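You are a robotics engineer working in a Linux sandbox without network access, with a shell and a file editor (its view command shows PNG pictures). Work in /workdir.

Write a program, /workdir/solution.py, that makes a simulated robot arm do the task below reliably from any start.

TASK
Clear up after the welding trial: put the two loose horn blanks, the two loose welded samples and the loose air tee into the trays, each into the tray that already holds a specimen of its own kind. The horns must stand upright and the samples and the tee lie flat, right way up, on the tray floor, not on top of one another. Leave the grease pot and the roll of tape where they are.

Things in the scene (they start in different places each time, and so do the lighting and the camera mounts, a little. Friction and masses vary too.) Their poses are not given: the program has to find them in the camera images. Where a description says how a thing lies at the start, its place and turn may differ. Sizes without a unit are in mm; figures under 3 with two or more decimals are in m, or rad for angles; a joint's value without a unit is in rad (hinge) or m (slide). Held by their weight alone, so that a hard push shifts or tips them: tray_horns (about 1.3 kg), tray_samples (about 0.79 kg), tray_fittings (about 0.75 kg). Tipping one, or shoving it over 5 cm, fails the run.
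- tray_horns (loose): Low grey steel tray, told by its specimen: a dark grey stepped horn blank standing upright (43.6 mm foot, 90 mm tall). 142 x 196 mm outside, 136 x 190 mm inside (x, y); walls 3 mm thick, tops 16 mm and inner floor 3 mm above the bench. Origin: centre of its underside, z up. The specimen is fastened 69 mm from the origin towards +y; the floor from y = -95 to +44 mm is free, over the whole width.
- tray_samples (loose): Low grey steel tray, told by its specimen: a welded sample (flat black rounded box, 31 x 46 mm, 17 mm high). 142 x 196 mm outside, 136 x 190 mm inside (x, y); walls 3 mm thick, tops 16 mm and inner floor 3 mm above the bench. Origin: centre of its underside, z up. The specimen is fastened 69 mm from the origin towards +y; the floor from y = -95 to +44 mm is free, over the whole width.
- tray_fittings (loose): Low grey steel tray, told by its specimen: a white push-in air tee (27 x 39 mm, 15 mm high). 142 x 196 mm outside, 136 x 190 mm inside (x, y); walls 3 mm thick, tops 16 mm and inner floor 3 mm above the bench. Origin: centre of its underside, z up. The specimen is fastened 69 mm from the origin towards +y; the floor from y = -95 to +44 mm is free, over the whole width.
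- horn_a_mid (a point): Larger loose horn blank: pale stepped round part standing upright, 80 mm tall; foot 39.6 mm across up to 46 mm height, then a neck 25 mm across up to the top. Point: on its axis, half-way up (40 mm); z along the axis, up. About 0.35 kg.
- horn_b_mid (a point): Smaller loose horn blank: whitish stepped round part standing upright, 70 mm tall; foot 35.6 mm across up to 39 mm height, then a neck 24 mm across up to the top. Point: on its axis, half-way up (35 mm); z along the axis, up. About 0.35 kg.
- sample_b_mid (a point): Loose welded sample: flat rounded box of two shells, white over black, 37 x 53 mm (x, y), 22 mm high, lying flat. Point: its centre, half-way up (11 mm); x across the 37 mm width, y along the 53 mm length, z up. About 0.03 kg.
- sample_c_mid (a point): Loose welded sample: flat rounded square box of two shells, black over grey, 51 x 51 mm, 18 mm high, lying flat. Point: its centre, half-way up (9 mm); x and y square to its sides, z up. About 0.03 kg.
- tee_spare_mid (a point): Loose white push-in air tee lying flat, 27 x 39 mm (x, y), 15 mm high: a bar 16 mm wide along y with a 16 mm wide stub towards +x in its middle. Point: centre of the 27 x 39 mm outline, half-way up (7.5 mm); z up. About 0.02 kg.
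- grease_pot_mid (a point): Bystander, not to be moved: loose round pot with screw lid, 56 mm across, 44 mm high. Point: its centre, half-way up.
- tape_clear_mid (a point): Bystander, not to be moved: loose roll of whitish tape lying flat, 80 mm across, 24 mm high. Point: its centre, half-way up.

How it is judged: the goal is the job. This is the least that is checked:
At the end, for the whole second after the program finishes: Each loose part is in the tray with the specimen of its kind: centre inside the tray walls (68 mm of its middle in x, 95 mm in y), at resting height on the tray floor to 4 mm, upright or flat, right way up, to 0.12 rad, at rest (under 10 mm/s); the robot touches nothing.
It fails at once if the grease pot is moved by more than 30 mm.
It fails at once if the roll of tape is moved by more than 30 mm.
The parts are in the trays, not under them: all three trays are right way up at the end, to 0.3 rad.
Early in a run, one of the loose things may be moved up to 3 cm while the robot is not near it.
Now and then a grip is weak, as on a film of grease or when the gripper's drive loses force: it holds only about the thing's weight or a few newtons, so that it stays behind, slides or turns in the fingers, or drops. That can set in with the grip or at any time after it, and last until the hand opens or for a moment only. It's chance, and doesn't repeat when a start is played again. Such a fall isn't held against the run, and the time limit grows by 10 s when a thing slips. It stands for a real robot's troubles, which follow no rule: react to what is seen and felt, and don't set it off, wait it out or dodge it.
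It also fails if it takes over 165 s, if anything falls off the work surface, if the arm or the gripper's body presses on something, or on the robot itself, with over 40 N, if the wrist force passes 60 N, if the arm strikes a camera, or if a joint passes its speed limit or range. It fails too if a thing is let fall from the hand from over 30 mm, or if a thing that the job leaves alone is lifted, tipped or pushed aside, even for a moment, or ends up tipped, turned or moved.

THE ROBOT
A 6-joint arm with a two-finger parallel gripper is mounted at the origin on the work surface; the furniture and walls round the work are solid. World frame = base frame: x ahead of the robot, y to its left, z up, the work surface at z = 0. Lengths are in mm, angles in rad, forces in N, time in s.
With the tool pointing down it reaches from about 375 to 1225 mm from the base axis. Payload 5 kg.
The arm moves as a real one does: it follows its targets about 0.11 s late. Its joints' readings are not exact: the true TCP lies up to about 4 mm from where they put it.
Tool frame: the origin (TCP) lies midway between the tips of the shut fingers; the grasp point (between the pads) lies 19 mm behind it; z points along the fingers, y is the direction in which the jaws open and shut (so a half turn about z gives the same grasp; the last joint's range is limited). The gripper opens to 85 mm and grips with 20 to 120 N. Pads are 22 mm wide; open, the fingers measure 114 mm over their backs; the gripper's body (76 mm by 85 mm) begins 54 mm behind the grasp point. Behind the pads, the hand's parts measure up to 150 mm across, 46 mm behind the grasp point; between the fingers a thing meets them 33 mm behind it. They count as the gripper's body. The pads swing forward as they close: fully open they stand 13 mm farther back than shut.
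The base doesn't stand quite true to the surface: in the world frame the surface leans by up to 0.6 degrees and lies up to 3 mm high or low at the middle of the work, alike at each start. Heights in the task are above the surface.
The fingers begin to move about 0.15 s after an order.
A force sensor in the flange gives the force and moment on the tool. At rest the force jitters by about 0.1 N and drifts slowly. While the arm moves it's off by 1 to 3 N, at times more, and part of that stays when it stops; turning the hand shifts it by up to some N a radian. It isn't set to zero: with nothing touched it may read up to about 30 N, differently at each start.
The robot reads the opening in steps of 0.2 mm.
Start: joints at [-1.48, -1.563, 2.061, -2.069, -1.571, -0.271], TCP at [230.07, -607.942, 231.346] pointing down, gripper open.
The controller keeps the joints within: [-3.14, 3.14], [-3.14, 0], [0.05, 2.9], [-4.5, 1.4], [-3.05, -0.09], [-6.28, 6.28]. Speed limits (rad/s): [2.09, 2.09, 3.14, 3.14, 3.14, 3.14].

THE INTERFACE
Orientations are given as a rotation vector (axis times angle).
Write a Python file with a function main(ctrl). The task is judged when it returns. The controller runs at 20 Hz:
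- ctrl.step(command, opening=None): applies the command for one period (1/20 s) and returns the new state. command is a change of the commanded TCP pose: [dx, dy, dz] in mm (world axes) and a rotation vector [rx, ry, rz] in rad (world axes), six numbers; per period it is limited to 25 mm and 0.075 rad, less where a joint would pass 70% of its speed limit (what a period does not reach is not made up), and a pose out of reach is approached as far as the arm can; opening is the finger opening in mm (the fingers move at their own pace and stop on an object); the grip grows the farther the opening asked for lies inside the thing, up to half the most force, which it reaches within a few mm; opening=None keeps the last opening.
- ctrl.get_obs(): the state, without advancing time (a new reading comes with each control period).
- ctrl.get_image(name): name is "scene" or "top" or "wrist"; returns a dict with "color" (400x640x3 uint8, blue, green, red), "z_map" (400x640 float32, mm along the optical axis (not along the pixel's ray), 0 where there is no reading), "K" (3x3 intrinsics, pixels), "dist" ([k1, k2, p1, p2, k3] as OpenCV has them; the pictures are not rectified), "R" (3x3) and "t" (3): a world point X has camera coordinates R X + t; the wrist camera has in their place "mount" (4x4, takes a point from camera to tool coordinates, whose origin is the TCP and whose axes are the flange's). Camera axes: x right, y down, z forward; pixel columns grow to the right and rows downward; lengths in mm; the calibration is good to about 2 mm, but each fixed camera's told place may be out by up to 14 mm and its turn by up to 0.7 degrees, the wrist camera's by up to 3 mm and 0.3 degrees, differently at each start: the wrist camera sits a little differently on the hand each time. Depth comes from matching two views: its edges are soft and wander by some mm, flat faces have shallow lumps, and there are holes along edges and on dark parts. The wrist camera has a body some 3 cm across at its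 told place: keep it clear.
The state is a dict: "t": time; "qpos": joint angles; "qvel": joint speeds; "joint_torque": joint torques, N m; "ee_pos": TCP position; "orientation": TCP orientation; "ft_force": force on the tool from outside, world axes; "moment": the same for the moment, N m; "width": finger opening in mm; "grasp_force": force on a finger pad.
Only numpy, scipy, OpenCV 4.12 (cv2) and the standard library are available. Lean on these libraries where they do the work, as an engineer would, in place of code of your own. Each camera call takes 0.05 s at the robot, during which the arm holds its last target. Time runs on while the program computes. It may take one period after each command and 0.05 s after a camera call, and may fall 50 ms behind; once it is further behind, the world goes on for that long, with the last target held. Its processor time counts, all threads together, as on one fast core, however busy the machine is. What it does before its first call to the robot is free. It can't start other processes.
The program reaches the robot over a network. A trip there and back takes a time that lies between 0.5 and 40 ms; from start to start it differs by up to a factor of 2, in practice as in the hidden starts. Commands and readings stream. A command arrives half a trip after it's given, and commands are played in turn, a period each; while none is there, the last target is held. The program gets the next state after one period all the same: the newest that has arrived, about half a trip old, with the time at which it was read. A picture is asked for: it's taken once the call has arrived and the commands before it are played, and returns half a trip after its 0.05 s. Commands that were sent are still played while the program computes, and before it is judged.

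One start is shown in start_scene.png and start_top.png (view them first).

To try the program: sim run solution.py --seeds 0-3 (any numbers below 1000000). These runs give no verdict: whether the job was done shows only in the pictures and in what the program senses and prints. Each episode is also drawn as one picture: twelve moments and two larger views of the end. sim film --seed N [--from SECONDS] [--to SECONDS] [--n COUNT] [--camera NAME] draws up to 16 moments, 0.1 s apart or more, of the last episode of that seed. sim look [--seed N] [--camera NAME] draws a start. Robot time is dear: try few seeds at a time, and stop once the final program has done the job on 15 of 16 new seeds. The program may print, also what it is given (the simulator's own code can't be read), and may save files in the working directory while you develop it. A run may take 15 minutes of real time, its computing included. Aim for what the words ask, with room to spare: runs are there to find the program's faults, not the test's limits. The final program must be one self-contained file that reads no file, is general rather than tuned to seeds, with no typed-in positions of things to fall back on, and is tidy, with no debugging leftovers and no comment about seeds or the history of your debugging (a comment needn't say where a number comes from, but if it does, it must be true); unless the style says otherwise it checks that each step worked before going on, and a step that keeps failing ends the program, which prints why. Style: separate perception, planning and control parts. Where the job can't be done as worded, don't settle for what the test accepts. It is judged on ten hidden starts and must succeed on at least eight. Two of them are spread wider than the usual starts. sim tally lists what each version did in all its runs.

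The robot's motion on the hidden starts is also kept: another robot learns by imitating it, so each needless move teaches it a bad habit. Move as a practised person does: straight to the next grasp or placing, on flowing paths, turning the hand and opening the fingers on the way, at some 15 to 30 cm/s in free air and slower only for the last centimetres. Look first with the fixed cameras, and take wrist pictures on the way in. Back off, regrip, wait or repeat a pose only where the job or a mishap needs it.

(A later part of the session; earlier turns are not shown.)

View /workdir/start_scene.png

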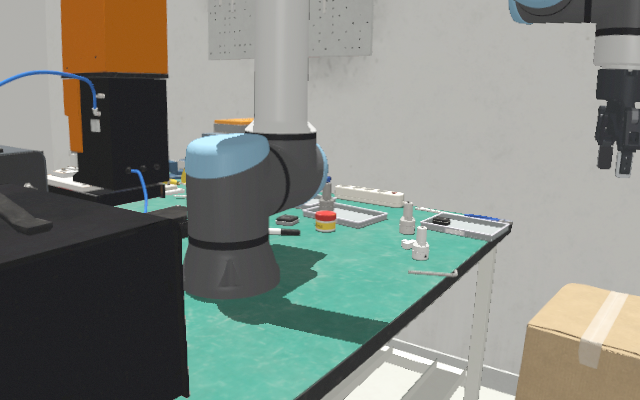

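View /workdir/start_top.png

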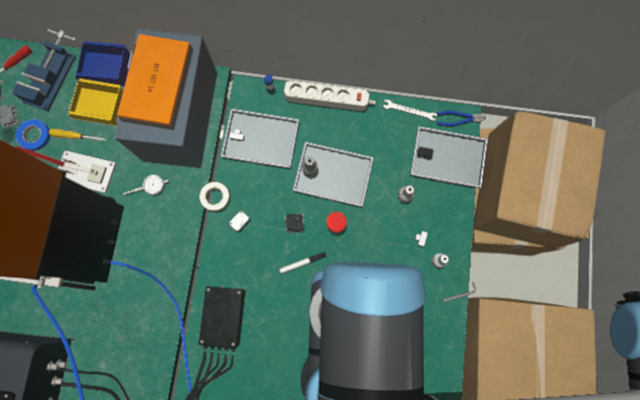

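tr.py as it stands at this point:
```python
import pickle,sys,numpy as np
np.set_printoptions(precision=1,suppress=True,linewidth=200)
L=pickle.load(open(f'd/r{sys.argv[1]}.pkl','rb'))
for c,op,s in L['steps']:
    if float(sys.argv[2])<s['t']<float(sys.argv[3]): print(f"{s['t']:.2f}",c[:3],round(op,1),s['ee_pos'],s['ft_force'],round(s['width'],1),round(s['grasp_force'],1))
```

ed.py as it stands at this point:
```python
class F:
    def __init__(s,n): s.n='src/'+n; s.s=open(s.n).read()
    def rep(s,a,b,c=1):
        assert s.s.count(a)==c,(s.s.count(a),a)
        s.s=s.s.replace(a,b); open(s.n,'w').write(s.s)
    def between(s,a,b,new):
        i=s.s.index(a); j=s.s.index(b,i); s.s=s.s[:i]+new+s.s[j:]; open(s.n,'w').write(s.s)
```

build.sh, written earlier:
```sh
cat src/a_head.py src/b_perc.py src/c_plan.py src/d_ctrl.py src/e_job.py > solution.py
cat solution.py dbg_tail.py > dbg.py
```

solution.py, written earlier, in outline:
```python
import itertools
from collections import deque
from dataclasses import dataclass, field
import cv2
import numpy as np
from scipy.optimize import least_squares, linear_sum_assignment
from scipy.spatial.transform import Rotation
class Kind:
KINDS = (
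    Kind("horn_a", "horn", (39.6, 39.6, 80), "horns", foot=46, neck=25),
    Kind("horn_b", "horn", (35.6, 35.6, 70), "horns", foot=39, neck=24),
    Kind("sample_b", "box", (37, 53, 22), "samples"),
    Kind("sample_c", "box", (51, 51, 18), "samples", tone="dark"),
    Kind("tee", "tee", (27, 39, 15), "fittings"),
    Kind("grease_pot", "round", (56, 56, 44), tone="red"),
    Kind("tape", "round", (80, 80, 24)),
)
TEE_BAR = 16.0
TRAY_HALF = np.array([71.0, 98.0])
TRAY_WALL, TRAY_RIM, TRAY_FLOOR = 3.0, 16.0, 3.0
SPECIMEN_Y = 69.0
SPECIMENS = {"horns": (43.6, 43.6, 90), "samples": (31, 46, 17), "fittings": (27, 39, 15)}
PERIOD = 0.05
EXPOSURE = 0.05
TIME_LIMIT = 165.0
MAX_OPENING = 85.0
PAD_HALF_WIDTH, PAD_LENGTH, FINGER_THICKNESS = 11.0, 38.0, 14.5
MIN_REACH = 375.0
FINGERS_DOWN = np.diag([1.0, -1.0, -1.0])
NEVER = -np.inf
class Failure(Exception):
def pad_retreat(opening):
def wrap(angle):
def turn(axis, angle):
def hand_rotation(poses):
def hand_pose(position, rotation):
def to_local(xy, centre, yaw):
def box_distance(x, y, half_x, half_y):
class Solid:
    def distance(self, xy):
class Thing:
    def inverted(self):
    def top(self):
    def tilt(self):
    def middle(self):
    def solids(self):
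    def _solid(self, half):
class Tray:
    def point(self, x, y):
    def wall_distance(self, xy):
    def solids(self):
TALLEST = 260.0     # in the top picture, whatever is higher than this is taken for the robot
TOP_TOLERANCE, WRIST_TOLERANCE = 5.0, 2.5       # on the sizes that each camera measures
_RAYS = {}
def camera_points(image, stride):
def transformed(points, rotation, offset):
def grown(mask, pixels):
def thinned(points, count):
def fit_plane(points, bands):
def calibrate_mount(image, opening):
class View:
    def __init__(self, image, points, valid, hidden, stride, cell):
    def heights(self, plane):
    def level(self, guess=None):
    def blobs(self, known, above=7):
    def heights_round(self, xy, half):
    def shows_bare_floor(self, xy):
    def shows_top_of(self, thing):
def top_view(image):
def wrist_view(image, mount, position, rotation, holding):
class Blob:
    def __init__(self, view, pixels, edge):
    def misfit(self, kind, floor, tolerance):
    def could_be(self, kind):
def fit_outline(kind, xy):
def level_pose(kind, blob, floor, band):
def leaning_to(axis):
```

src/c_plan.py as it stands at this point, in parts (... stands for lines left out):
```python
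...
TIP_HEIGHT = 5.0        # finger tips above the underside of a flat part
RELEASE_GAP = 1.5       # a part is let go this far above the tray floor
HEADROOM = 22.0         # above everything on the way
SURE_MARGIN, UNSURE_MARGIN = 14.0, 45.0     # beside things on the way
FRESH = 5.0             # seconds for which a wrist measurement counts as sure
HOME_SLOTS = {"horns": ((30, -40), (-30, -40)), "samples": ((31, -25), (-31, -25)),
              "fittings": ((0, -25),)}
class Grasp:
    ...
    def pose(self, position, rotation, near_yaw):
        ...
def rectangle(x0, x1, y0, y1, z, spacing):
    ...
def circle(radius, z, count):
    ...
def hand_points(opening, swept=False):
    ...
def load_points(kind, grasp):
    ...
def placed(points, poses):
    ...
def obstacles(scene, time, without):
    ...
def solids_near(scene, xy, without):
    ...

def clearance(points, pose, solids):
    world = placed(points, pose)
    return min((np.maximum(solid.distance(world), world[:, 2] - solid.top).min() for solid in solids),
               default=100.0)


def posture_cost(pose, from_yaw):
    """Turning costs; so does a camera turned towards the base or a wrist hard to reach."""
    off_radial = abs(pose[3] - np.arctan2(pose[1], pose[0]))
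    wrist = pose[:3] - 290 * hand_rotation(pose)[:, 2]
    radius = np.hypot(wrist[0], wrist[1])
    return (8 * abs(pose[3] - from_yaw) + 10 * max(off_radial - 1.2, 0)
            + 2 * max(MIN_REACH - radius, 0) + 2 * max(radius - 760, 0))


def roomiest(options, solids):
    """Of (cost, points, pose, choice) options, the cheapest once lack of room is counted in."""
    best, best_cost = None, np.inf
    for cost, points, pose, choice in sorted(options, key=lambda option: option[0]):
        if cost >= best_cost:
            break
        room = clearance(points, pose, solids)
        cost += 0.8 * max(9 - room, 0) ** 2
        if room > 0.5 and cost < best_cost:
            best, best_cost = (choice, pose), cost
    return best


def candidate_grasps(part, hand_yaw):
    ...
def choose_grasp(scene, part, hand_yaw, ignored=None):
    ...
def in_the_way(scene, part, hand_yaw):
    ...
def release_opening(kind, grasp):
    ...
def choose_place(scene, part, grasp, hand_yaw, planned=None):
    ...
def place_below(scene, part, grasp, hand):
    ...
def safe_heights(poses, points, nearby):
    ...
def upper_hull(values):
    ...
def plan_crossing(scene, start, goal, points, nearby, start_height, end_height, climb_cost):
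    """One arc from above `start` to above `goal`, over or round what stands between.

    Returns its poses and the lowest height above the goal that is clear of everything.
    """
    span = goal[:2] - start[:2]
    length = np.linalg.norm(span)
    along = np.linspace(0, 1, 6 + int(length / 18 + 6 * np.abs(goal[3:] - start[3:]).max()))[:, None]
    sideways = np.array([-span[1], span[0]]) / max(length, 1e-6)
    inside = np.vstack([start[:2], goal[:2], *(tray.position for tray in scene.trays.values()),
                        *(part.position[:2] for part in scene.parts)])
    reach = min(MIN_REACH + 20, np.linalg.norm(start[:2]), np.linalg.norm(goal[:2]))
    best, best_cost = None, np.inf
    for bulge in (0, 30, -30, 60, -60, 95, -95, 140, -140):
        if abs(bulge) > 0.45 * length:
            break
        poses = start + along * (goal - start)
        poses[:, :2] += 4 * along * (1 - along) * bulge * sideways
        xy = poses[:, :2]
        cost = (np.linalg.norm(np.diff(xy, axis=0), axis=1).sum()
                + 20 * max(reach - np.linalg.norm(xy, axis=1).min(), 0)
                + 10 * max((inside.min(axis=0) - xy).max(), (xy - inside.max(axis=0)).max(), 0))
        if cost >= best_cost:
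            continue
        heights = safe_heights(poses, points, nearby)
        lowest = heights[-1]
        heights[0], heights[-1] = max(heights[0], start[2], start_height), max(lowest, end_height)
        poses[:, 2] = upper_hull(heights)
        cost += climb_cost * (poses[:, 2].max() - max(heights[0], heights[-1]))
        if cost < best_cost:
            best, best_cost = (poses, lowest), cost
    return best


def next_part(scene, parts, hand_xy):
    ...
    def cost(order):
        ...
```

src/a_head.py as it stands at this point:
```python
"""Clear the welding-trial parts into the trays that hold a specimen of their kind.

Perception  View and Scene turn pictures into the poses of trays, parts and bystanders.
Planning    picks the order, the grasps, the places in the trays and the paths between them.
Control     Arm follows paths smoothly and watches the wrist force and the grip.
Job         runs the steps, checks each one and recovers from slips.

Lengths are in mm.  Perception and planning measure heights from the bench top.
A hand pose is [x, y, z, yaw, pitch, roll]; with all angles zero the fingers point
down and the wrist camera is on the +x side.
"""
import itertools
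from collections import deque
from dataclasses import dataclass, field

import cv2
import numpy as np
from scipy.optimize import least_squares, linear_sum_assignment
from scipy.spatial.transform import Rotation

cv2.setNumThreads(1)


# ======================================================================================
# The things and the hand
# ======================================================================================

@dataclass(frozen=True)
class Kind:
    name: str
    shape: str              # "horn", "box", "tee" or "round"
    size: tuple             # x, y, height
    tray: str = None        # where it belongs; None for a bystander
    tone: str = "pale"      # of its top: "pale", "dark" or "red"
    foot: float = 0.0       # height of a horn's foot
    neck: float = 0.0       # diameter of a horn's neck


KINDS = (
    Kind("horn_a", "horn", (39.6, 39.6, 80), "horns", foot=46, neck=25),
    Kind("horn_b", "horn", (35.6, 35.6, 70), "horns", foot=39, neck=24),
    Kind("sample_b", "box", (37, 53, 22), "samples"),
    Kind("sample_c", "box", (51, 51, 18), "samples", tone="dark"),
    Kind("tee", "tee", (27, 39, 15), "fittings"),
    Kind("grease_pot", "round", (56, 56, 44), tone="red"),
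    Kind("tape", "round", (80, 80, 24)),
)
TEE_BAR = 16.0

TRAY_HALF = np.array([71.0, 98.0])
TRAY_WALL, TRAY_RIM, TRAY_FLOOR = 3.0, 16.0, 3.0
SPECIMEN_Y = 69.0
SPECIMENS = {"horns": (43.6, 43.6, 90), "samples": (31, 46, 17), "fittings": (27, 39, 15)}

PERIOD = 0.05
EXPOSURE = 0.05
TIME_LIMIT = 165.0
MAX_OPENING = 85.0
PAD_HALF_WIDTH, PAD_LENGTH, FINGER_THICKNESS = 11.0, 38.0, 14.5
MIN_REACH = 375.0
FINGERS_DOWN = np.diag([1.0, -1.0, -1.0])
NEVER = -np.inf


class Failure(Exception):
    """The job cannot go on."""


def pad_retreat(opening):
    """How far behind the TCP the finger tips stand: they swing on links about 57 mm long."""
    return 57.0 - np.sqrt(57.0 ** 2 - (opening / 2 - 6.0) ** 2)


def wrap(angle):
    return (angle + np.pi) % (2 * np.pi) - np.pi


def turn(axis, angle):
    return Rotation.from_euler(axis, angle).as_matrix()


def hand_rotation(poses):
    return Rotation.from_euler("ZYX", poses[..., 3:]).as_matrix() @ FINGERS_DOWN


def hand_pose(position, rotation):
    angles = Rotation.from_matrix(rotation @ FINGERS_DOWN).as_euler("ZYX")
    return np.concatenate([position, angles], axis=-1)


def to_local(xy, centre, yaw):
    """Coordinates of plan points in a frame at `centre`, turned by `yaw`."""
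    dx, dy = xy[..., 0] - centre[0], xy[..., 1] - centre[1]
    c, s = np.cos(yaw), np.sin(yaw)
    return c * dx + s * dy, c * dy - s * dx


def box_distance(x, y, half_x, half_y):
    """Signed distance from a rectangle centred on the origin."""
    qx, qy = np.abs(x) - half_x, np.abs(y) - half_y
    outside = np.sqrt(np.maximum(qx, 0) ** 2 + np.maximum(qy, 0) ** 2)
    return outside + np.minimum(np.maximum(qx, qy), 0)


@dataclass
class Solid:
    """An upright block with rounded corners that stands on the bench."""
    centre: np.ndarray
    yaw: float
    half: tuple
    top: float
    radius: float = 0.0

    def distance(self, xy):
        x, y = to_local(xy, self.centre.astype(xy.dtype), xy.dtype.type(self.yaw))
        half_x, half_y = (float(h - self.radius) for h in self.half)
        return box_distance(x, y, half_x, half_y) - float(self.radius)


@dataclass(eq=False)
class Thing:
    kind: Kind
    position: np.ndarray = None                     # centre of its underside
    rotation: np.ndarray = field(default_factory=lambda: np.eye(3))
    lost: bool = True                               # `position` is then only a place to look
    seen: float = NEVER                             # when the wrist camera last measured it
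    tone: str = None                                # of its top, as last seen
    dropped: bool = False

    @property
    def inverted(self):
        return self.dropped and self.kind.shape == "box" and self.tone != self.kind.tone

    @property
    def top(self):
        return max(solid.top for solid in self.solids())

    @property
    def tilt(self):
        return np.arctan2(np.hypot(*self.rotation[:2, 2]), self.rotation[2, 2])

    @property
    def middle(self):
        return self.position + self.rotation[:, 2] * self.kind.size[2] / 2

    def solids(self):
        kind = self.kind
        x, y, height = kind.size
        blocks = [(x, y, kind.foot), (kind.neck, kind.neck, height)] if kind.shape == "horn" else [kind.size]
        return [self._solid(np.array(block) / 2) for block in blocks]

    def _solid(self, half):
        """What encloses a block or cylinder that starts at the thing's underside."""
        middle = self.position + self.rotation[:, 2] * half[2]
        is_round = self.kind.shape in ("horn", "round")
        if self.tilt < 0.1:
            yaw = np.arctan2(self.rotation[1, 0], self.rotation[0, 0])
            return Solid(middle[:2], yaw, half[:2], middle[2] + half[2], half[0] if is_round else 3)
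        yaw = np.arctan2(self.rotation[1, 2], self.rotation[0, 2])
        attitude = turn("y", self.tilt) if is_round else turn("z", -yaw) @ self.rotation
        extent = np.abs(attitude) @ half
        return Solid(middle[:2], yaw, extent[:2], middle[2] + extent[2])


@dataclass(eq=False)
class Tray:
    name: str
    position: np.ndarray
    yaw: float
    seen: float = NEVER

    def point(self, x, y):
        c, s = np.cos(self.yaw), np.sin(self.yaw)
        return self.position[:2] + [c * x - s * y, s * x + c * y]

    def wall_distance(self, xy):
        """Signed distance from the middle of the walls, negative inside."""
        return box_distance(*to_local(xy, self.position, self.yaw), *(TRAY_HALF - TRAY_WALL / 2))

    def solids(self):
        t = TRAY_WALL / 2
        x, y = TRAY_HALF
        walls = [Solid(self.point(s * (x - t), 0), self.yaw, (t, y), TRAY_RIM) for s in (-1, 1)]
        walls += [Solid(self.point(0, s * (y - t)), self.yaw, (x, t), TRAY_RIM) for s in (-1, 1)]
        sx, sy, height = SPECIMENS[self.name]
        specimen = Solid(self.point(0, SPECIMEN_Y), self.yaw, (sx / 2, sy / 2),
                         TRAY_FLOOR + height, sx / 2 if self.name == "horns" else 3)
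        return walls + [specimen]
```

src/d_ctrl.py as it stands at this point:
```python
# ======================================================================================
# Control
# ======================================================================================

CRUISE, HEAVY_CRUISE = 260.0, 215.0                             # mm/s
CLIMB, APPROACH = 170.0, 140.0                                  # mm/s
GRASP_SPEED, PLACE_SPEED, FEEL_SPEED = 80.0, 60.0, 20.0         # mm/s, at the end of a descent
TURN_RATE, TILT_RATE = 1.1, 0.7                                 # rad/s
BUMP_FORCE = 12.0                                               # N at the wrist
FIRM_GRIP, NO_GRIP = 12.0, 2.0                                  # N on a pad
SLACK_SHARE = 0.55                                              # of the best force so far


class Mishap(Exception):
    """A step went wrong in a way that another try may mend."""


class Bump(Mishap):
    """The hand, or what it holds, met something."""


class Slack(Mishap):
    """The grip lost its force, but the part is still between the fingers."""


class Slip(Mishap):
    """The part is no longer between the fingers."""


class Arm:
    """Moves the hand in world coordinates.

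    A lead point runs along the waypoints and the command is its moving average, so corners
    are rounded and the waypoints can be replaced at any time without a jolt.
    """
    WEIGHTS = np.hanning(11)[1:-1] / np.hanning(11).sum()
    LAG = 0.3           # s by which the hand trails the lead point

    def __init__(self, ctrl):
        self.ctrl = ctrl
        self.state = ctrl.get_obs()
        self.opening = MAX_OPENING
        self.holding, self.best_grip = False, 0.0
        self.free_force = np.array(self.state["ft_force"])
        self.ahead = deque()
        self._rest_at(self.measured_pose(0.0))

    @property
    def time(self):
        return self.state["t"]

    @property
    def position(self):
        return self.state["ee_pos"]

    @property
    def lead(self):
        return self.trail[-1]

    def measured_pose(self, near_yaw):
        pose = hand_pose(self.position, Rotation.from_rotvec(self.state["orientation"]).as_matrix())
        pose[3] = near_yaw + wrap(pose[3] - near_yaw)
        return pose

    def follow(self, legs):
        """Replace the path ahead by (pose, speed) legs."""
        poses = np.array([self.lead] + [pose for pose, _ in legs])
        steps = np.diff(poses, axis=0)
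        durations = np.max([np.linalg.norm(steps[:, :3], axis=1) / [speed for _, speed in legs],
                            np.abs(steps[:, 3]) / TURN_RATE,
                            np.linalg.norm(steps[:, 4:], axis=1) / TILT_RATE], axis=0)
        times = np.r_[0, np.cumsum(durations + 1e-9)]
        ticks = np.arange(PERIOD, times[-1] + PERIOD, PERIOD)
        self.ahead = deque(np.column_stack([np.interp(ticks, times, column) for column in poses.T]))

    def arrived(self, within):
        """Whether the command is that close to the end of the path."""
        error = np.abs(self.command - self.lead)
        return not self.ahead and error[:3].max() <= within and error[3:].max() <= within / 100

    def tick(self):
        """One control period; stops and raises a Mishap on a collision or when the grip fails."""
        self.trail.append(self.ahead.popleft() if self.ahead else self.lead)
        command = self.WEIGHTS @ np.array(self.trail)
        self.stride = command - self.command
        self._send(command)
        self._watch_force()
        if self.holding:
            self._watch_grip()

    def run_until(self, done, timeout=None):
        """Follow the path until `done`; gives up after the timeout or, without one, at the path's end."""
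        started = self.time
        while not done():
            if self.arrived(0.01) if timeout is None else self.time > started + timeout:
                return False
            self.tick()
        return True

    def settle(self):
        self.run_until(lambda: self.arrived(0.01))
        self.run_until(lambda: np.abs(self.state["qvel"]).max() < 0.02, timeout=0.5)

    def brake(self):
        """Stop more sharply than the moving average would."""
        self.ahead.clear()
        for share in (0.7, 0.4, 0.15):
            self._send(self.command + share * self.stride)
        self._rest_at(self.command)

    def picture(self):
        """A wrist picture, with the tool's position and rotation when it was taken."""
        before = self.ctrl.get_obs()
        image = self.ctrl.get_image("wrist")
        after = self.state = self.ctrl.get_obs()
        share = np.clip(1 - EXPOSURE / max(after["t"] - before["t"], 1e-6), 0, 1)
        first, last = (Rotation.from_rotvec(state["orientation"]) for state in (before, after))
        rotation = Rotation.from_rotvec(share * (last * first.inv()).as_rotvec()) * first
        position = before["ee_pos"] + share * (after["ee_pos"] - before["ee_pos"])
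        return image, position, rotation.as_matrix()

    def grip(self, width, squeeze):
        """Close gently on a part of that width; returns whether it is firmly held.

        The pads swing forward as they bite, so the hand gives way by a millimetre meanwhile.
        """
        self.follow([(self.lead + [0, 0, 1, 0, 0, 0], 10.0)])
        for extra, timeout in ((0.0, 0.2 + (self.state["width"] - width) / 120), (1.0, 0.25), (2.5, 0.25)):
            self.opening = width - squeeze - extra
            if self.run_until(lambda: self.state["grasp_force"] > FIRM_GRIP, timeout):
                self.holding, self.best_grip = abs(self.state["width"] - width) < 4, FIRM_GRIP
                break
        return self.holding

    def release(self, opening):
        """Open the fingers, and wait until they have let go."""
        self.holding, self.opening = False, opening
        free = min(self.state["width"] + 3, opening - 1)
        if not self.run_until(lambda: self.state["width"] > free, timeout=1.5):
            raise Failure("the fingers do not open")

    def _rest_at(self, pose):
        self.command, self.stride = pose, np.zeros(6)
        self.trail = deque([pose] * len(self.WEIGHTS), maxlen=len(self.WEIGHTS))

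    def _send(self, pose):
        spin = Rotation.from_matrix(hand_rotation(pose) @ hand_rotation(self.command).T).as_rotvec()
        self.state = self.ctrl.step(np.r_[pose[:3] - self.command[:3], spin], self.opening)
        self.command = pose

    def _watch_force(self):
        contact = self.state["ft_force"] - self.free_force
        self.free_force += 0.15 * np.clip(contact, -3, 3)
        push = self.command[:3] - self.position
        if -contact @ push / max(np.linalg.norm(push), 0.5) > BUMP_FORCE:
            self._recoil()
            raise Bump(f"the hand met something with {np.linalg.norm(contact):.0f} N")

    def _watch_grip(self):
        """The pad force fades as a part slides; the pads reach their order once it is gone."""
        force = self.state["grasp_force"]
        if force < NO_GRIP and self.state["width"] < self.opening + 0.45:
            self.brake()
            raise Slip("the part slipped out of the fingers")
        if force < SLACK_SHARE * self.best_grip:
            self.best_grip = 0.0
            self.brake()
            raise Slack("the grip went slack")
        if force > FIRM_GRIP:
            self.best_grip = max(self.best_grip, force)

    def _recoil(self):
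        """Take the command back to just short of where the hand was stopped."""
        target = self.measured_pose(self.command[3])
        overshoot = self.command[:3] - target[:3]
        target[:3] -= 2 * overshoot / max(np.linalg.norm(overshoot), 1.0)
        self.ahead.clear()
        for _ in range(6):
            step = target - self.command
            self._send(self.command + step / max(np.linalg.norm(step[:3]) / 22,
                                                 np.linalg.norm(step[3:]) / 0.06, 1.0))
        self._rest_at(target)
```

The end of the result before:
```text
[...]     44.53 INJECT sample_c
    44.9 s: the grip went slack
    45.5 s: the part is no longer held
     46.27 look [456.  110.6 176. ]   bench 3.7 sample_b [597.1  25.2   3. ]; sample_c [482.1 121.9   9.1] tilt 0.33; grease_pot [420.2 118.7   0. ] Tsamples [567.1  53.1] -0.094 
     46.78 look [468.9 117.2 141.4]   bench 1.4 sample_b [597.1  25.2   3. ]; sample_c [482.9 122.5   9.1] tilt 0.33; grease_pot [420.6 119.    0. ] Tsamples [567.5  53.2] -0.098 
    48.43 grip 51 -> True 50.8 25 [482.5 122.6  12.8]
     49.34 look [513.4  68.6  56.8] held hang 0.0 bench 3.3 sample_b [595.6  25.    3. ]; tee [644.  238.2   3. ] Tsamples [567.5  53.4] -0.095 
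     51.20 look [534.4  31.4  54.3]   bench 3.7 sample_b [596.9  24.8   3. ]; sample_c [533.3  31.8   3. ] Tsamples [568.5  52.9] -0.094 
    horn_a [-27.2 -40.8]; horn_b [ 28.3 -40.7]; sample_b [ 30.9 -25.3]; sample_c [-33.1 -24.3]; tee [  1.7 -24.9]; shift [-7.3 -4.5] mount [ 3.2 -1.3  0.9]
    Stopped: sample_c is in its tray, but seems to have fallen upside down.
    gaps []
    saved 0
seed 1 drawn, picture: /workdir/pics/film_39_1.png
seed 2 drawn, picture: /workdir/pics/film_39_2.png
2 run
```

```bash
cd /workdir; python3 tr.py 1 56.3 61.5 | awk 'NR%3==0'; sim film --seed 1 --from 55.5 --to 69 --n 16 --camera wrist
```

View /workdir/pics/film_39_2.png

```text
56.42 [0.  0.  0.1] 36.8 [622.5 -63.9  28.3] [ 4.4 -9.4 -7.3] 61.0 0.0
56.58 [0.  0.  0.2] 36.8 [622.6 -63.9  28. ] [ 5.  -7.8 -5.9] 38.6 0.6
56.73 [0. 0. 0.] 35.8 [622.6 -63.9  28.3] [ 4.9 -9.4 -9.8] 36.9 7.6
56.88 [0. 0. 0.] 35.8 [622.5 -63.9  28.4] [ 4.4 -9.1 -9.1] 36.2 17.9
57.02 [0.  0.  1.9] 35.8 [622.4 -63.8  28.7] [  4.4  -9.3 -11.3] 36.2 18.0
57.17 [-0.   0.   6.6] 35.8 [622.2 -63.8  34.5] [  4.3  -8.4 -12.3] 36.2 18.0
57.33 [-0.1  0.1  6.4] 35.8 [622.3 -63.8  52.1] [  4.2  -8.1 -11.9] 36.2 18.0
57.48 [-0.4  0.3  1.6] 35.8 [622.4 -63.8  70.3] [ 4.3 -9.2 -9.1] 36.2 18.0
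57.62 [-0.5  0.4 -0.2] 35.8 [621.4 -63.   76.9] [  4.4  -9.1 -10. ] 36.2 18.0
57.77 [-0.5  0.4 -0.2] 35.8 [619.7 -61.8  77. ] [ 4.7 -8.6 -9.9] 36.2 17.9
57.92 [-0.5  0.4 -0.2] 35.8 [618.2 -60.7  76.5] [ 4.3 -9.1 -9. ] 36.2 17.9
58.08 [-0.5  0.4 -0.2] 35.8 [616.7 -59.6  75.9] [ 3.4 -9.5 -8.6] 36.2 17.9
58.23 [-0.5  0.4 -0.2] 35.8 [615.2 -58.6  75.3] [ 3.2 -8.3 -9.5] 36.2 17.9
58.38 [-0.5  0.4 -0.2] 35.8 [613.8 -57.5  74.7] [ 3.3 -8.7 -8.1] 36.2 18.0
58.52 [-0.5  0.4 -0.2] 35.8 [612.3 -56.5  74.1] [ 2.7 -8.7 -7.7] 36.2 18.0
58.67 [-0.5  0.4 -0.2] 35.8 [610.9 -55.4  73.4] [ 2.5 -9.3 -6.9] 36.2 18.0
58.83 [-0.5  0.4 -0.2] 35.8 [609.5 -54.4  72.9] [ 2.4 -7.9 -8.1] 36.2 18.0
58.98 [-0.5  0.4 -0.3] 35.8 [608.1 -53.3  72.3] [ 0.6 -7.8 -7.5] 36.2 18.1
59.12 [-0.5  0.4 -0.3] 35.8 [606.6 -52.3  71.6] [ 0.9 -8.1 -6.2] 36.2 18.1
59.27 [-0.5  0.4 -0.5] 35.8 [605.2 -51.2  70.6] [ 0.7 -6.7 -6.1] 36.2 18.2
59.48 [-0.5  0.4 -0.6] 35.8 [603.6 -50.1  69.5] [ 0.7 -7.6 -6.2] 36.2 18.2
59.63 [-0.7  0.4 -2.5] 35.8 [602.3 -49.1  67.5] [ 0.6 -7.5 -5.8] 36.2 18.3
59.78 [-0.3  0.2 -4.2] 35.8 [603.8 -47.6  63.7] [-1.7 -6.9 -7.2] 36.2 18.3
59.93 [ 0.  0. -2.] 35.8 [610.2 -46.2  60.6] [-0.5 -7.8 -6.8] 36.2 18.3
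60.08 [ 0.  0. -1.] 35.8 [612.7 -45.9  56.6] [-2.  -7.1 -7.3] 36.2 18.3
60.23 [ 0.  0. -1.] 35.8 [613.8 -45.7  54.3] [-1.5 -8.  -6.8] 36.2 18.3
60.38 [ 0.   0.  -0.9] 35.8 [614.7 -45.7  52.1] [-0.9 -7.8 -7.1] 36.2 18.3
60.53 [ 0.   0.  -0.5] 35.8 [615.5 -45.6  50.1] [-1.6 -7.7 -7.4] 36.2 18.3
60.68 [ 0.   0.  -0.1] 67.6 [615.9 -45.6  48.9] [-0.9 -7.4 -7.1] 36.2 18.3
60.83 [0.  0.  0.7] 67.6 [616.  -45.6  48.7] [-1.  -7.4 -3.4] 55.5 0.0
60.98 [0.  0.  5.1] 67.6 [616.1 -45.6  51.8] [-1.1 -6.9 -4.6] 67.5 0.0
61.13 [0.  0.  8.3] 67.6 [616.2 -45.6  65.8] [-1.3 -7.  -4.2] 67.7 0.0
61.28 [0.  0.  8.6] 67.6 [616.2 -45.7  89.3] [-0.6 -7.9 -3.5] 67.7 0.0
61.49 [0.  0.  8.3] 67.6 [616.2 -45.6 118.4] [-1.1 -7.7 -5.3] 67.7 0.0
picture: /workdir/pics/part_1_1.png
```

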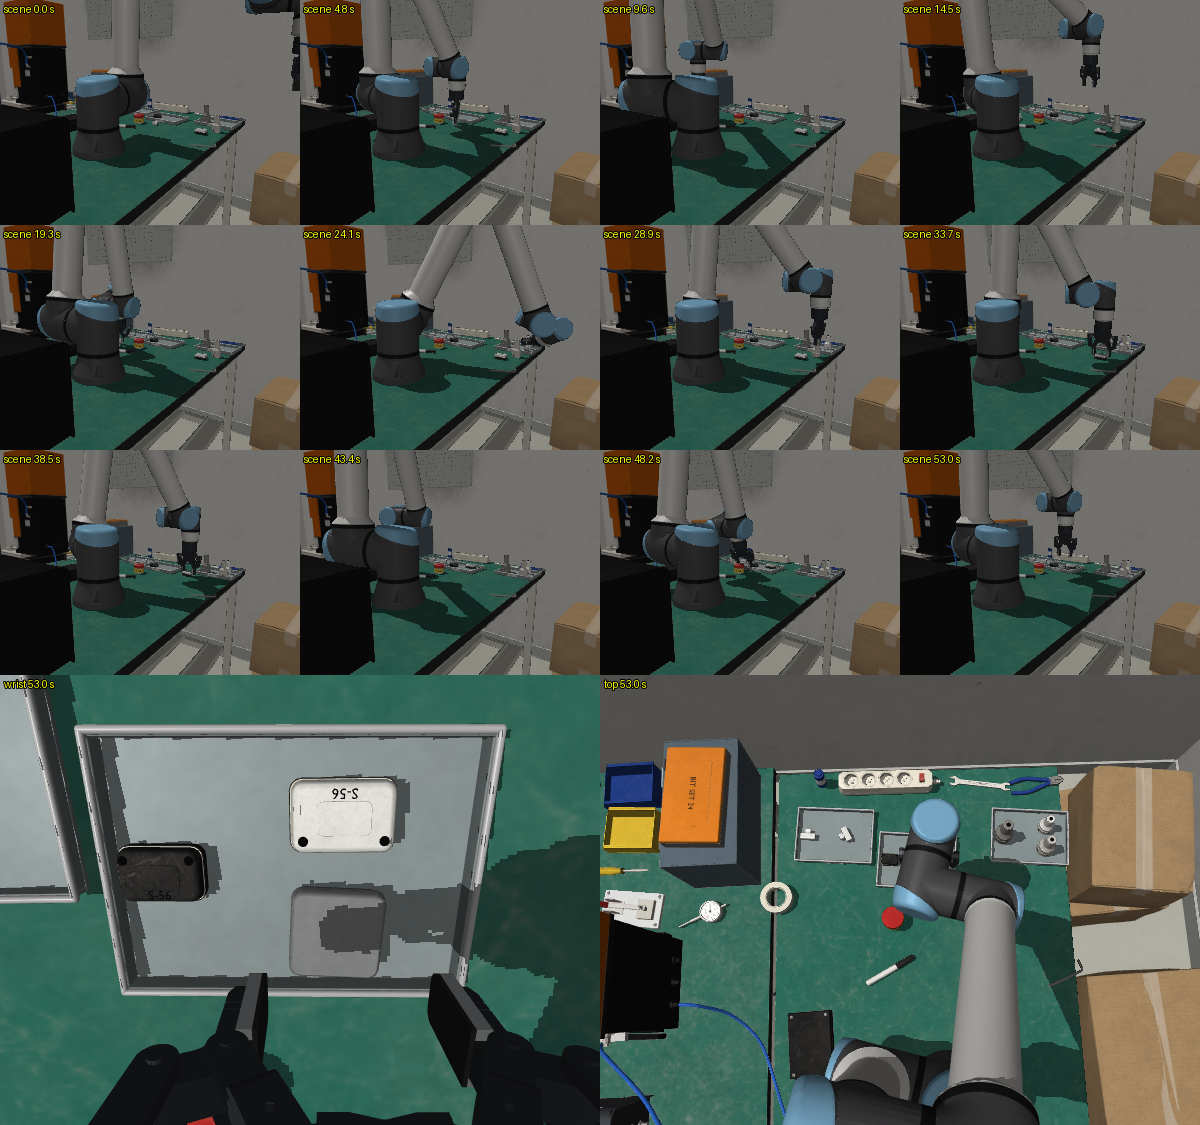

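View /workdir/pics/part_1_1.png

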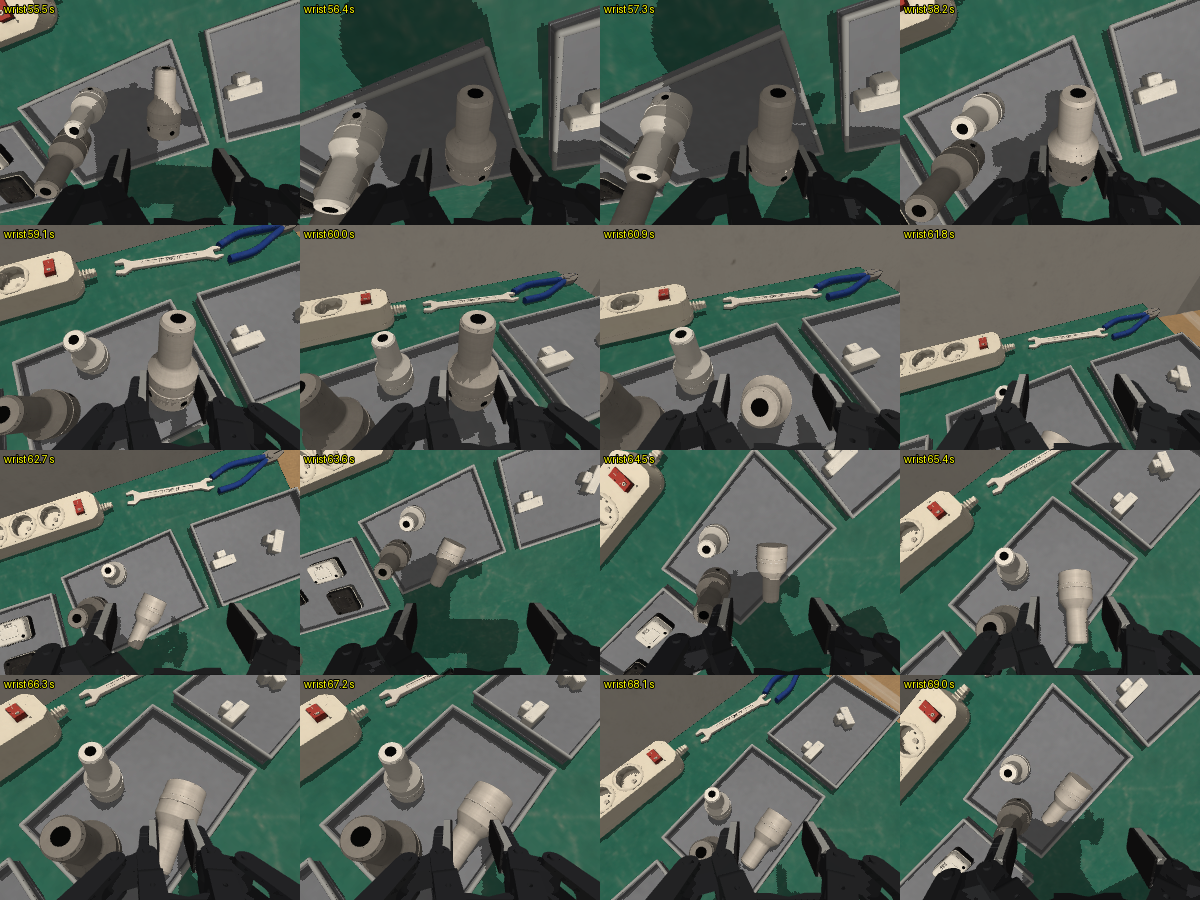

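```bash
cd /workdir; python3 - <<'E'
import pickle,numpy as np
from solution import *
np.set_printoptions(precision=2,suppress=True,linewidth=200)
L=pickle.load(open('d/r1.pkl','rb'))
p=np.array([230.07,-607.94,231.34])
for k,(c,op,s) in enumerate(L['steps']):
    p=p+c[:3]
    if 58.5<s['t']<62 and k%4==0 or 66.3<s['t']<66.6: print(round(s['t'],2),p,s['ee_pos'],s['qpos'],np.degrees(hand_pose(p,Rotation.from_rotvec(s['orientation']).as_matrix())[3:]))
# FK check
def fk(q):
    d=[180.7,0,0,174.15,119.85,116.55];a=[0,-612.7,-571.55,0,0,0];al=[np.pi/2,0,0,np.pi/2,-np.pi/2,0];T=np.eye(4);T[:3,:3]=turn('z',np.pi)
    for i in range(6):
        A=np.eye(4);A[:3,:3]=turn('z',q[i])@turn('x',al[i]);A[:3,3]=turn('z',q[i])@[a[i],0,d[i]];T=T@A
    return T
for k in (0,100,300,1100):
    s=L['steps'][k][2];T=fk(s['qpos']);print(T[:3,:3].T@(s['ee_pos']-T[:3,3]),Rotation.from_matrix(T[:3,:3].T@Rotation.from_rotvec(s['orientation']).as_matrix()).as_rotvec())
E
```

```text
58.67 [609.73 -54.6   73.73] [610.88 -55.4   73.41] [-0.39 -1.44  2.49 -3.02 -1.55 -0.05] [-19.22 -22.85   0.  ]
58.88 [607.75 -53.17  72.95] [609.  -54.   72.7] [-0.39 -1.4   2.56 -3.27 -1.54 -0.05] [-19.22 -30.88   0.  ]
59.08 [605.78 -51.75  71.87] [607.11 -52.61  71.83] [-0.39 -1.31  2.62 -3.56 -1.53 -0.05] [-19.22 -38.9    0.01]
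59.27 [603.8  -50.32  70.26] [605.24 -51.23  70.61] [-0.4  -1.19  2.66 -3.86 -1.53 -0.04] [-19.22 -46.92   0.01]
59.53 [601.68 -48.85  67.76] [603.29 -49.8   69.16] [-0.4  -1.03  2.68 -4.19 -1.52 -0.04] [-19.22 -55.09   0.  ]
59.73 [599.11 -47.47  56.31] [601.92 -48.22  64.43] [-0.4  -0.87  2.68 -4.45 -1.51 -0.03] [-19.24 -61.83  -0.02]
59.93 [598.56 -47.22  43.68] [610.25 -46.24  60.56] [-0.38 -0.84  2.66 -4.5  -1.53 -0.02] [-19.23 -63.48  -0.19]
60.13 [598.56 -47.22  39.27] [613.13 -45.82  55.76] [-0.38 -0.83  2.65 -4.5  -1.54 -0.02] [-19.23 -63.38  -0.24]
60.33 [598.56 -47.22  35.28] [614.35 -45.69  52.81] [-0.38 -0.82  2.64 -4.5  -1.54 -0.02] [-19.23 -63.25  -0.26]
60.53 [598.56 -47.22  32.27] [615.49 -45.59  50.11] [-0.37 -0.81  2.64 -4.5  -1.54 -0.02] [-19.23 -63.13  -0.28]
60.73 [598.56 -47.22  31.72] [615.99 -45.55  48.78] [-0.37 -0.81  2.64 -4.5  -1.54 -0.02] [-19.23 -63.1   -0.29]
60.93 [598.56 -47.22  37.9 ] [616.07 -45.59  49.97] [-0.37 -0.81  2.64 -4.5  -1.54 -0.02] [-19.23 -63.11  -0.29]
61.13 [598.56 -47.22  65.72] [616.15 -45.65  65.78] [-0.37 -0.87  2.65 -4.45 -1.54 -0.02] [-19.24 -63.09  -0.29]
61.33 [598.56 -47.22 100.02] [616.25 -45.66  97.79] [-0.37 -0.98  2.66 -4.36 -1.54 -0.02] [-19.23 -63.11  -0.29]
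61.59 [598.5  -47.2  130.06] [616.2  -45.65 132.16] [-0.37 -1.1   2.67 -4.24 -1.54 -0.02] [-19.23 -63.1   -0.29]
61.79 [597.31 -46.78 139.34] [615.78 -45.49 152.15] [-0.37 -1.2   2.67 -4.12 -1.54 -0.02] [-19.23 -61.6   -0.29]
61.99 [595.   -45.98 144.35] [614.27 -44.99 158.07] [-0.37 -1.34  2.66 -3.86 -1.55 -0.02] [-19.23 -55.44  -0.29]
66.32 [565.77   7.11  25.44] [583.26   8.76  42.18] [-0.05 -1.18  2.57 -3.57 -2.05  0.58] [-45.09 -43.12  -0.3 ]
66.37 [565.77   7.11  25.48] [583.26   8.76  42.33] [-0.05 -1.18  2.57 -3.57 -2.05  0.58] [-45.09 -43.12  -0.3 ]
66.42 [565.77   7.11  25.49] [583.27   8.76  42.45] [-0.05 -1.18  2.57 -3.57 -2.05  0.58] [-45.09 -43.12  -0.3 ]
66.47 [565.77   7.11  25.49] [583.28   8.76  42.52] [-0.05 -1.18  2.57 -3.57 -2.05  0.58] [-45.09 -43.12  -0.3 ]
66.52 [565.77   7.11  25.49] [583.28   8.76  42.55] [-0.05 -1.18  2.57 -3.57 -2.05  0.58] [-45.09 -43.13  -0.3 ]
66.57 [565.77   7.11  25.49] [583.27   8.76  42.56] [-0.05 -1.18  2.57 -3.57 -2.05  0.58] [-45.09 -43.12  -0.3 ]
[  0.06   0.36 172.54] [-0.    0.   -1.57]
[  0.23   0.19 172.4 ] [-0.    0.   -1.57]
[  0.08  -1.   172.69] [ 0.    0.   -1.57]
[  0.14   0.53 172.65] [-0.    0.   -1.57]
```

```bash
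cd /workdir; python3 - <<'E'
from ed import F
f=F('c_plan.py')
f.between("def posture_cost","def roomiest",'''def strain(pose):
    """Zero if the arm holds the pose with room in its joints and its wrist clear of the base."""
    axis = hand_rotation(pose)[:, 2]
    wrist = pose[:3] - WRIST_TO_TCP * axis
    radius = np.hypot(wrist[0], wrist[1])
    pan = np.arctan2(wrist[1], wrist[0]) - np.arcsin(min(WRIST_OFFSET / radius, 1))
    wrist, axis = wrist @ turn("z", pan), axis @ turn("z", pan)
    lean = np.arctan2(axis[0], -axis[2])
    out = wrist[0] - WRIST_LINK * np.cos(lean)
    up = wrist[2] - WRIST_LINK * np.sin(lean) - SHOULDER_HEIGHT
    elbow = np.arccos(np.clip((out ** 2 + up ** 2 - UPPER_ARM ** 2 - FOREARM ** 2)
                              / (2 * UPPER_ARM * FOREARM), -1, 1))
    shoulder = -np.arctan2(up, out) - np.arctan2(FOREARM * np.sin(elbow), UPPER_ARM + FOREARM * np.cos(elbow))
    bend = -np.pi / 2 - lean - shoulder - elbow
    excess = [(200 - out) / 100, (radius - 800) / 100, elbow - 2.8, -3.9 - bend, abs(axis[1]) - 0.88]
    return np.maximum(excess, 0).sum()


def posture_cost(pose, from_yaw):
    """Turning costs; so do a camera turned towards the base and a strained arm."""
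    off_radial = abs(pose[3] - np.arctan2(pose[1], pose[0]))
    return 8 * abs(pose[3] - from_yaw) + 10 * max(off_radial - 1.2, 0) + 600 * strain(pose)


''')
f.rep('''        if cost >= best_cost:
            break
        room''','''        if cost >= best_cost:
            break
        room''')
f.rep("    best, best_cost = None, np.inf\n    for cost, points","    best, best_cost = None, 400.0       # anything dearer strains the arm too much\n    for cost, points")
f=F('a_head.py')
f.rep("MIN_REACH = 375.0\n",'''MIN_REACH = 375.0
SHOULDER_HEIGHT, UPPER_ARM, FOREARM = 180.7, 612.7, 571.6       # the links of a UR10e
WRIST_OFFSET, WRIST_LINK, WRIST_TO_TCP = 174.2, 119.9, 289.0
''')
f=F('d_ctrl.py')
f.rep('''timeout=0.5)
''','''timeout=0.5)
        self._resync()
''')
f.rep('''            raise Failure("the fingers do not open")

''','''            raise Failure("the fingers do not open")
        self._resync()

    def _resync(self):
        """At rest, adopt the true pose if the controller could not follow some of the commands."""
        pose = self.measured_pose(self.command[3])
        error = np.abs(pose - self.command)
        if np.abs(self.state["qvel"]).max() < 0.03 and (error[:3].max() > 2 or error[3:].max() > 0.02):
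            self._rest_at(pose)

''')
E
sh build.sh; python3 - <<'E'
from solution import *
for p in ([598,-47,32,-.335,-1.13,0],[400,0,5,0,0,0],[700,-300,10,0,0,0],[598,-47,32,1.5,-.8,0],[598,-47,32,0,-.8,0],[410,254,11,1,-.6,0]): print(p,strain(np.array(p,float)))
E
cat dbg.py fault.py > flt.py; echo "WHEN={'horn_a':(.9,99,-.9),'horn_b':(.7,99,-1.3)}" >> flt.py; rm d/r*; sim run flt.py --seeds 1,4 | cut -c1-170 | grep -v " look "
```

```bash
cd /workdir; sed -n '/^# Perception$/,/^# Planning$/p' solution.py | sed -n '60,135p;330,470p'; awk 'length>110{print FILENAME": "FNR": "length}' solution.py
```

```text
[598, -47, 32, -0.335, -1.13, 0] 0.746416144929333
[400, 0, 5, 0, 0, 0] 0.0
[700, -300, 10, 0, 0, 0] 0.0
[598, -47, 32, 1.5, -0.8, 0] 0.0
[598, -47, 32, 0, -0.8, 0] 0.0
[410, 254, 11, 1, -0.6, 0] 0.2538566441442415
seed 1: ran (40.36 s, 0.93 s of it while the program computed)
  peaks (forces smoothed over 0.04 s; joint_speed as a share of its limit): {'wrist_N': 7.04, 'joint_speed': 0.5}
  printed:
    hiding horn_b [ 315.8 -274.7    0. ] [array([ 324.7, -274.2])]
    3.84 grip 24 -> True 21.5 14 [ 327.8 -296.    48.2]
    4.59 INJECT horn_b
    4.9 s: the grip went slack
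    5.5 s: the part is no longer held
    12.04 grip 35.6 -> True 33.3 26 [ 370.1 -278.2   18.1]
    19.23 grip 25 -> True 22.9 26 [425.  -95.4  53.9]
    20.18 INJECT horn_a
    20.5 s: the grip went slack
    21.1 s: the part is no longer held
    21.9 s: the fingers have no room beside horn_a
    24.09 grip 37 -> True 36.6 20 [495.5 -16.    7.9]
    29.32 grip 27 -> True 26.6 23 [378.6 226.    5.6]
    35.46 grip 51 -> True 50.8 26 [ 432.7 -221.6    6.7]
    38.5 s: the fingers have no room beside horn_a
    38.5 s: the fingers have no room beside horn_a
    38.5 s: the fingers have no room beside horn_a
    38.5 s: the fingers have no room beside horn_a
    horn_a [-11.3 -37.1]; horn_b [ 30.4 -42. ]; sample_b [ 31.  -24.5]; sample_c [-31. -25.]; tee [  0.7 -26.8]; shift [ 10.6 -21.1] mount [1.8 1.2 2.1]
    Stopped: horn_a is not in its tray after 6 tries.
    gaps [(21.9, 0.28)]
    saved 1
seed 4: ran (31.53 s, 0.35 s of it while the program computed)
  peaks (forces smoothed over 0.04 s; joint_speed as a share of its limit): {'wrist_N': 4.67, 'joint_speed': 0.44}
  printed:
    hiding sample_c [ 384.8 -217.4    0. ] [array([ 317.2, -282.9])]
    4.53 grip 24 -> True 21.5 16 [ 463.1 -163.5   48.2]
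    5.28 INJECT horn_b
    5.6 s: the grip went slack
    6.2 s: the part is no longer held
    9.11 grip 51 -> True 50.6 19 [ 401.1 -225.3    6.8]
    14.64 grip 25 -> True 22.6 19 [406.2 261.7  51.7]
    15.59 INJECT horn_a
    15.9 s: the grip went slack
    16.6 s: the part is no longer held
    24.6 s: horn_b is not where it was seen
    horn_a [-92.9 -32.3]; horn_b [-93.4 -32.1]; sample_b [-262.5  318.3]; sample_c [ 31.9 -24. ]; tee [ -59.9 -488.1]; shift [11.3 -5.1] mount [ 0.4 -1.1 -1.2]
    Stopped: horn_b cannot be found.
    gaps []
    saved 0
seed 1 drawn, picture: /workdir/pics/film_41_1.png
seed 4 drawn, picture: /workdir/pics/film_41_4.png
2 run
```

```text
    if side.sum() < 30 or ledge.sum() < 10:
        return mount
    error = [np.median(x[side]) - PAD_HALF_WIDTH, face - opening / 2, np.median(z[ledge]) - back]
    mount[:3, 3] -= np.clip(error, -5, 5)
    return mount


class View:
    """One picture as coloured points; after `level`, their z is the height above the bench."""

    def __init__(self, image, points, valid, hidden, stride, cell):
        colour = cv2.blur(image["color"], (stride, stride))[::stride, ::stride].astype(np.float32)
        blue, green, red = cv2.split(colour)
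        total = blue + green + red + 10
        self.points, self.hidden, self.cell = points, hidden, cell
        self.valid = valid & ~hidden
        self.grey = total / 3
        self.mat = (green - red > 0.08 * total) & (green > 0.9 * blue)
        self.mat_grey = np.percentile(thinned(self.grey[self.mat], 500), 75) if self.mat.any() else 100
        self.red = red - green > 0.2 * total
        self.gaudy = np.abs(blue - red) > 0.13 * total

    def heights(self, plane):
        a, b, c = (float(value) for value in plane)
        return self.points[..., 2] - a * self.points[..., 0] - b * self.points[..., 1] - c

    def level(self, guess=None):
        """Find the bench plane from the green mat, helped by the tray floors in a close view."""
        mat = thinned(self.points[self.valid & self.mat], 3000)
        if guess is None:
            plane = fit_plane(mat[np.abs(mat[:, 2]) < 50], (15, 8, 6))
        else:
            plane = guess.copy()
            offset = mat[:, 2] - mat[:, :2] @ plane[:2] - plane[2]
            if (np.abs(offset) < 15).sum() > 100:
                plane[2] += np.median(offset[np.abs(offset) < 15])
                for band in (3.0, 1.5):
                    floor = np.where(self.mat, 0, TRAY_FLOOR).astype(np.float32)
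                    flat = self.valid & (np.abs(self.heights(plane) - floor) < band)
                    points = thinned(self.points[flat], 2000).astype(float)
                    points[:, 2] -= thinned(floor[flat], 2000)
                    plane = fit_plane(points, (1.5,))
        self.points[..., 2] = self.heights(plane)
        return plane

    def blobs(self, known, above=7):
        """Whatever stands up from the bench and is none of the `known` solids."""
        x, y, height = cv2.split(self.points)
        raised = self.valid & ~self.mat & (height > above) & (np.hypot(x, y) < 1100)
        edge = grown(self.hidden, 1)
        edge[[0, -1], :] = edge[:, [0, -1]] = True
        index = np.flatnonzero(raised)
        points = self.points.reshape(-1, 3)[index]
        keep = np.ones(len(index), bool)
        slack = 2.2 * self.cell
        for solid in known:
            keep &= (solid.distance(points) > slack) | (points[:, 2] > solid.top + slack)
        index, points = index[keep], points[keep]
        if len(index) == 0:
            return []
        cells = ((points[:, :2] - points[:, :2].min(axis=0)) / self.cell).astype(int) + 4
        plan = np.zeros(cells.max(axis=0) + 5, np.uint8)
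        plan[tuple(cells.T)] = 1
        plan = cv2.morphologyEx(plan, cv2.MORPH_CLOSE, np.ones((3, 3), np.uint8))
        plan = cv2.morphologyEx(plan, cv2.MORPH_OPEN, np.ones((3, 3), np.uint8))
        count, labels = cv2.connectedComponents(plan)
        labels = labels[tuple(cells.T)]
        members = (index[labels == label] for label in range(1, count))
        return [Blob(self, pixels, edge) for pixels in members if len(pixels) >= 25]

    def heights_round(self, xy, half):
        x, y, height = cv2.split(self.points)
        return height[self.valid & (np.abs(x - float(xy[0])) < half) & (np.abs(y - float(xy[1])) < half)]

    def shows_bare_floor(self, xy):
        heights = self.heights_round(xy, 8)
    if score.flat[best] < 0.2:
        return None
    pose = np.r_[tray.point(*shifts.reshape(-1, 2)[best]), tray.yaw]
    height = view.points[..., 2]
    rim = view.points[view.valid & ~view.mat & (height > 10) & (height < TRAY_RIM + 3)].astype(float)
    half = TRAY_HALF - TRAY_WALL / 2
    for band in (12, 7, 4, 4):
        x, y = to_local(rim, pose, pose[2])
        long_side = np.abs(x) - half[0] > np.abs(y) - half[1]
        error = np.where(long_side, x - np.sign(x) * half[0], y - np.sign(y) * half[1])
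        near = (np.abs(error) < band) & (box_distance(x, y, *half) < band)
        if min((near & long_side).sum(), (near & ~long_side).sum()) < 40:
            return None
        slopes = np.c_[long_side, ~long_side, np.where(long_side, -y, x)]
        step = np.linalg.lstsq(slopes[near], error[near], rcond=None)[0]
        pose += np.r_[turn("z", pose[2])[:2, :2] @ step[:2], step[2]]
    return pose[:2], pose[2]


def hang_in_hand(kind, points, grasp):
    """How much lower than at the grasp the held part hangs, or None if it is not in the hand."""
    local = points @ grasp.rotation.T + grasp.position
    height = kind.size[2]
    between = (np.abs(points[:, 1]) < grasp.width / 2 - 4) & (local[:, 2] < height + 8)
    if kind.shape == "horn":
        if grasp.rotation[2, 2] > -0.95:        # a slanted grasp does not show the horn's top
            return 0.0
        core = local[between & (np.hypot(local[:, 0], local[:, 1]) < kind.neck / 2 - 3)]
        return height - np.percentile(core[:, 2], 70) if len(core) > 15 else None
    reach = max(kind.size[:2]) / 2
    face = local[between & (np.hypot(local[:, 0], local[:, 1]) < reach) & (local[:, 2] > -8)]
    if len(face) < 40:
        return None
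    a, b, c = fit_plane(face[face[:, 2] > np.percentile(face[:, 2], 30)], (4, 2, 1))
    lean = np.arctan(np.hypot(a, b))
    return height - c + (reach * np.sin(lean) if lean > 0.08 else 0.0)


class Scene:
    """What is known of the bench and the things on it."""

    def __init__(self, image):
        view = top_view(image)
        self.bench = np.zeros(3)
        self.trays = find_trays(view)
        self.things = [Thing(kind) for kind in KINDS]
        self.parts = [thing for thing in self.things if thing.kind.tray]
        self.top_errors = []
        self.top_shift = np.zeros(2)
        blobs = [blob for blob in view.blobs(self._tray_solids())
                 if np.linalg.norm(blob.centre) > MIN_REACH - 80
                 and all(tray.wall_distance(blob.centre) > 8 for tray in self.trays.values())]
        candidates = [blob for blob in blobs if self._in_work_area(blob.centre)]
        spare = self._match(candidates, self.things, TOP_TOLERANCE, NEVER)
        self.clutter = [blob.solid for blob in blobs if blob in spare or blob not in candidates]
        # A part that was not recognised is in the robot's shadow or in a blob left unexplained.
        self.hiding_places = [self._blind_spot(image, view)]
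        self.hiding_places += [blob.centre for blob in spare if blob.breadth > 22]
        for thing in self.things:
            if thing.lost:
                thing.position = np.r_[self.hiding_places[0], 0.0]

    def bench_height(self, xy):
        return xy[..., :2] @ self.bench[:2] + self.bench[2]

    def floor_at(self, xy):
        inside = any(tray.wall_distance(xy) < 0 for tray in self.trays.values())
        return TRAY_FLOOR if inside else 0.0

    def stowed(self, part):
        return (not part.lost and part.tilt < 0.08
                and abs(part.position[2] - TRAY_FLOOR) < 3
                and self.trays[part.kind.tray].wall_distance(part.position) < -10)

    def update_trays(self, view, time, hand_xy):
        """Measure the bench and the trays near the hand in a wrist view."""
        self.bench = view.level(self.bench)
        for tray in self.trays.values():
            fit = refit_tray(tray, view) if tray.wall_distance(hand_xy) < 90 else None
            if fit:
                self._note_top_error(tray, fit[0])
                (tray.position, tray.yaw), tray.seen = fit, time

    def update_things(self, view, time, held=None):
        """Measure the things that a levelled wrist view shows whole."""
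        things = [thing for thing in self.things if thing is not held]
        blobs = [blob for blob in view.blobs(self._tray_solids()) if blob.whole]
        self._match(blobs, things, WRIST_TOLERANCE, time)
        missed = [part for part in self.parts if part is not held and part.seen != time]
        for part in missed:
            if self.stowed(part) and view.shows_top_of(part):
                part.seen = time
            elif part.seen > NEVER and not part.lost and view.shows_bare_floor(part.middle):
                part.lost = True
        self._match_strays(view, [part for part in missed if part.lost or part.tilt > 0], things, time)
        self._correct_top_estimates()
        measured = [thing for thing in things if thing.seen == time and not thing.dropped]
        self.clutter = [solid for solid in self.clutter
                        if all(solid.distance(thing.position) > 8 for thing in measured)]

    def unexplained_places(self, image):
        """Where a top picture shows something that the scene does not account for, biggest first."""
        view = top_view(image)
        view.points[..., :2] += self.top_shift.astype(np.float32)
        blobs = [blob for blob in view.blobs(self._known_solids(self.things))
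                 if blob.breadth > 14 and blob.top > 11 and self._in_work_area(blob.centre)]
        return [blob.centre for blob in sorted(blobs, key=lambda blob: -len(blob.points))]

    def _known_solids(self, things):
        return (self._tray_solids() + [solid for solid in self.clutter if min(solid.half) < 11]
                + [solid for thing in things if not thing.lost for solid in thing.solids()])

    def _tray_solids(self):
        return [solid for tray in self.trays.values() for solid in tray.solids()]

    def _in_work_area(self, xy):
        """Within reach, and neither behind the row of trays nor far beside it."""
        centres = np.array([tray.position for tray in self.trays.values()])
        return ((np.hypot(xy[..., 0], xy[..., 1]) > MIN_REACH - 15) & (xy[..., 0] > 0.3 * MIN_REACH)
                & (xy[..., 0] < centres[:, 0].max() + TRAY_HALF[0] + 20)
                & (xy[..., 1] > centres[:, 1].min() - 150) & (xy[..., 1] < centres[:, 1].max() + 200))

    def _blind_spot(self, image, view):
        """The middle of the work area that the robot hides from the top camera."""
        eye = -image["R"].T @ image["t"]
        rays = _RAYS[image["K"].tobytes(), 1][view.hidden] @ image["R"]
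        spots = (eye - rays * (eye[2] / rays[:, 2:]))[:, :2]
        spots = spots[self._in_work_area(spots)]
        if len(spots) == 0:
            return np.mean([tray.position for tray in self.trays.values()], axis=0)
        spot = np.median(spots, axis=0)
        return spot * max(1.0, (MIN_REACH + 50) / np.linalg.norm(spot))

    def _match(self, blobs, things, tolerance, time):
        """Pair blobs with things that stand properly; returns the blobs left over."""
        cost = np.full((len(things), len(blobs)), 100.0)
        for (i, thing), (j, blob) in itertools.product(enumerate(things), enumerate(blobs)):
            misfit = blob.misfit(thing.kind, self.floor_at(blob.centre), tolerance)
            distance = 0 if thing.lost else np.linalg.norm(blob.centre - thing.position[:2])
            if misfit < 2.2 and distance < 90:
                cost[i, j] = misfit + distance / 60
solution.py: 683: 118
```

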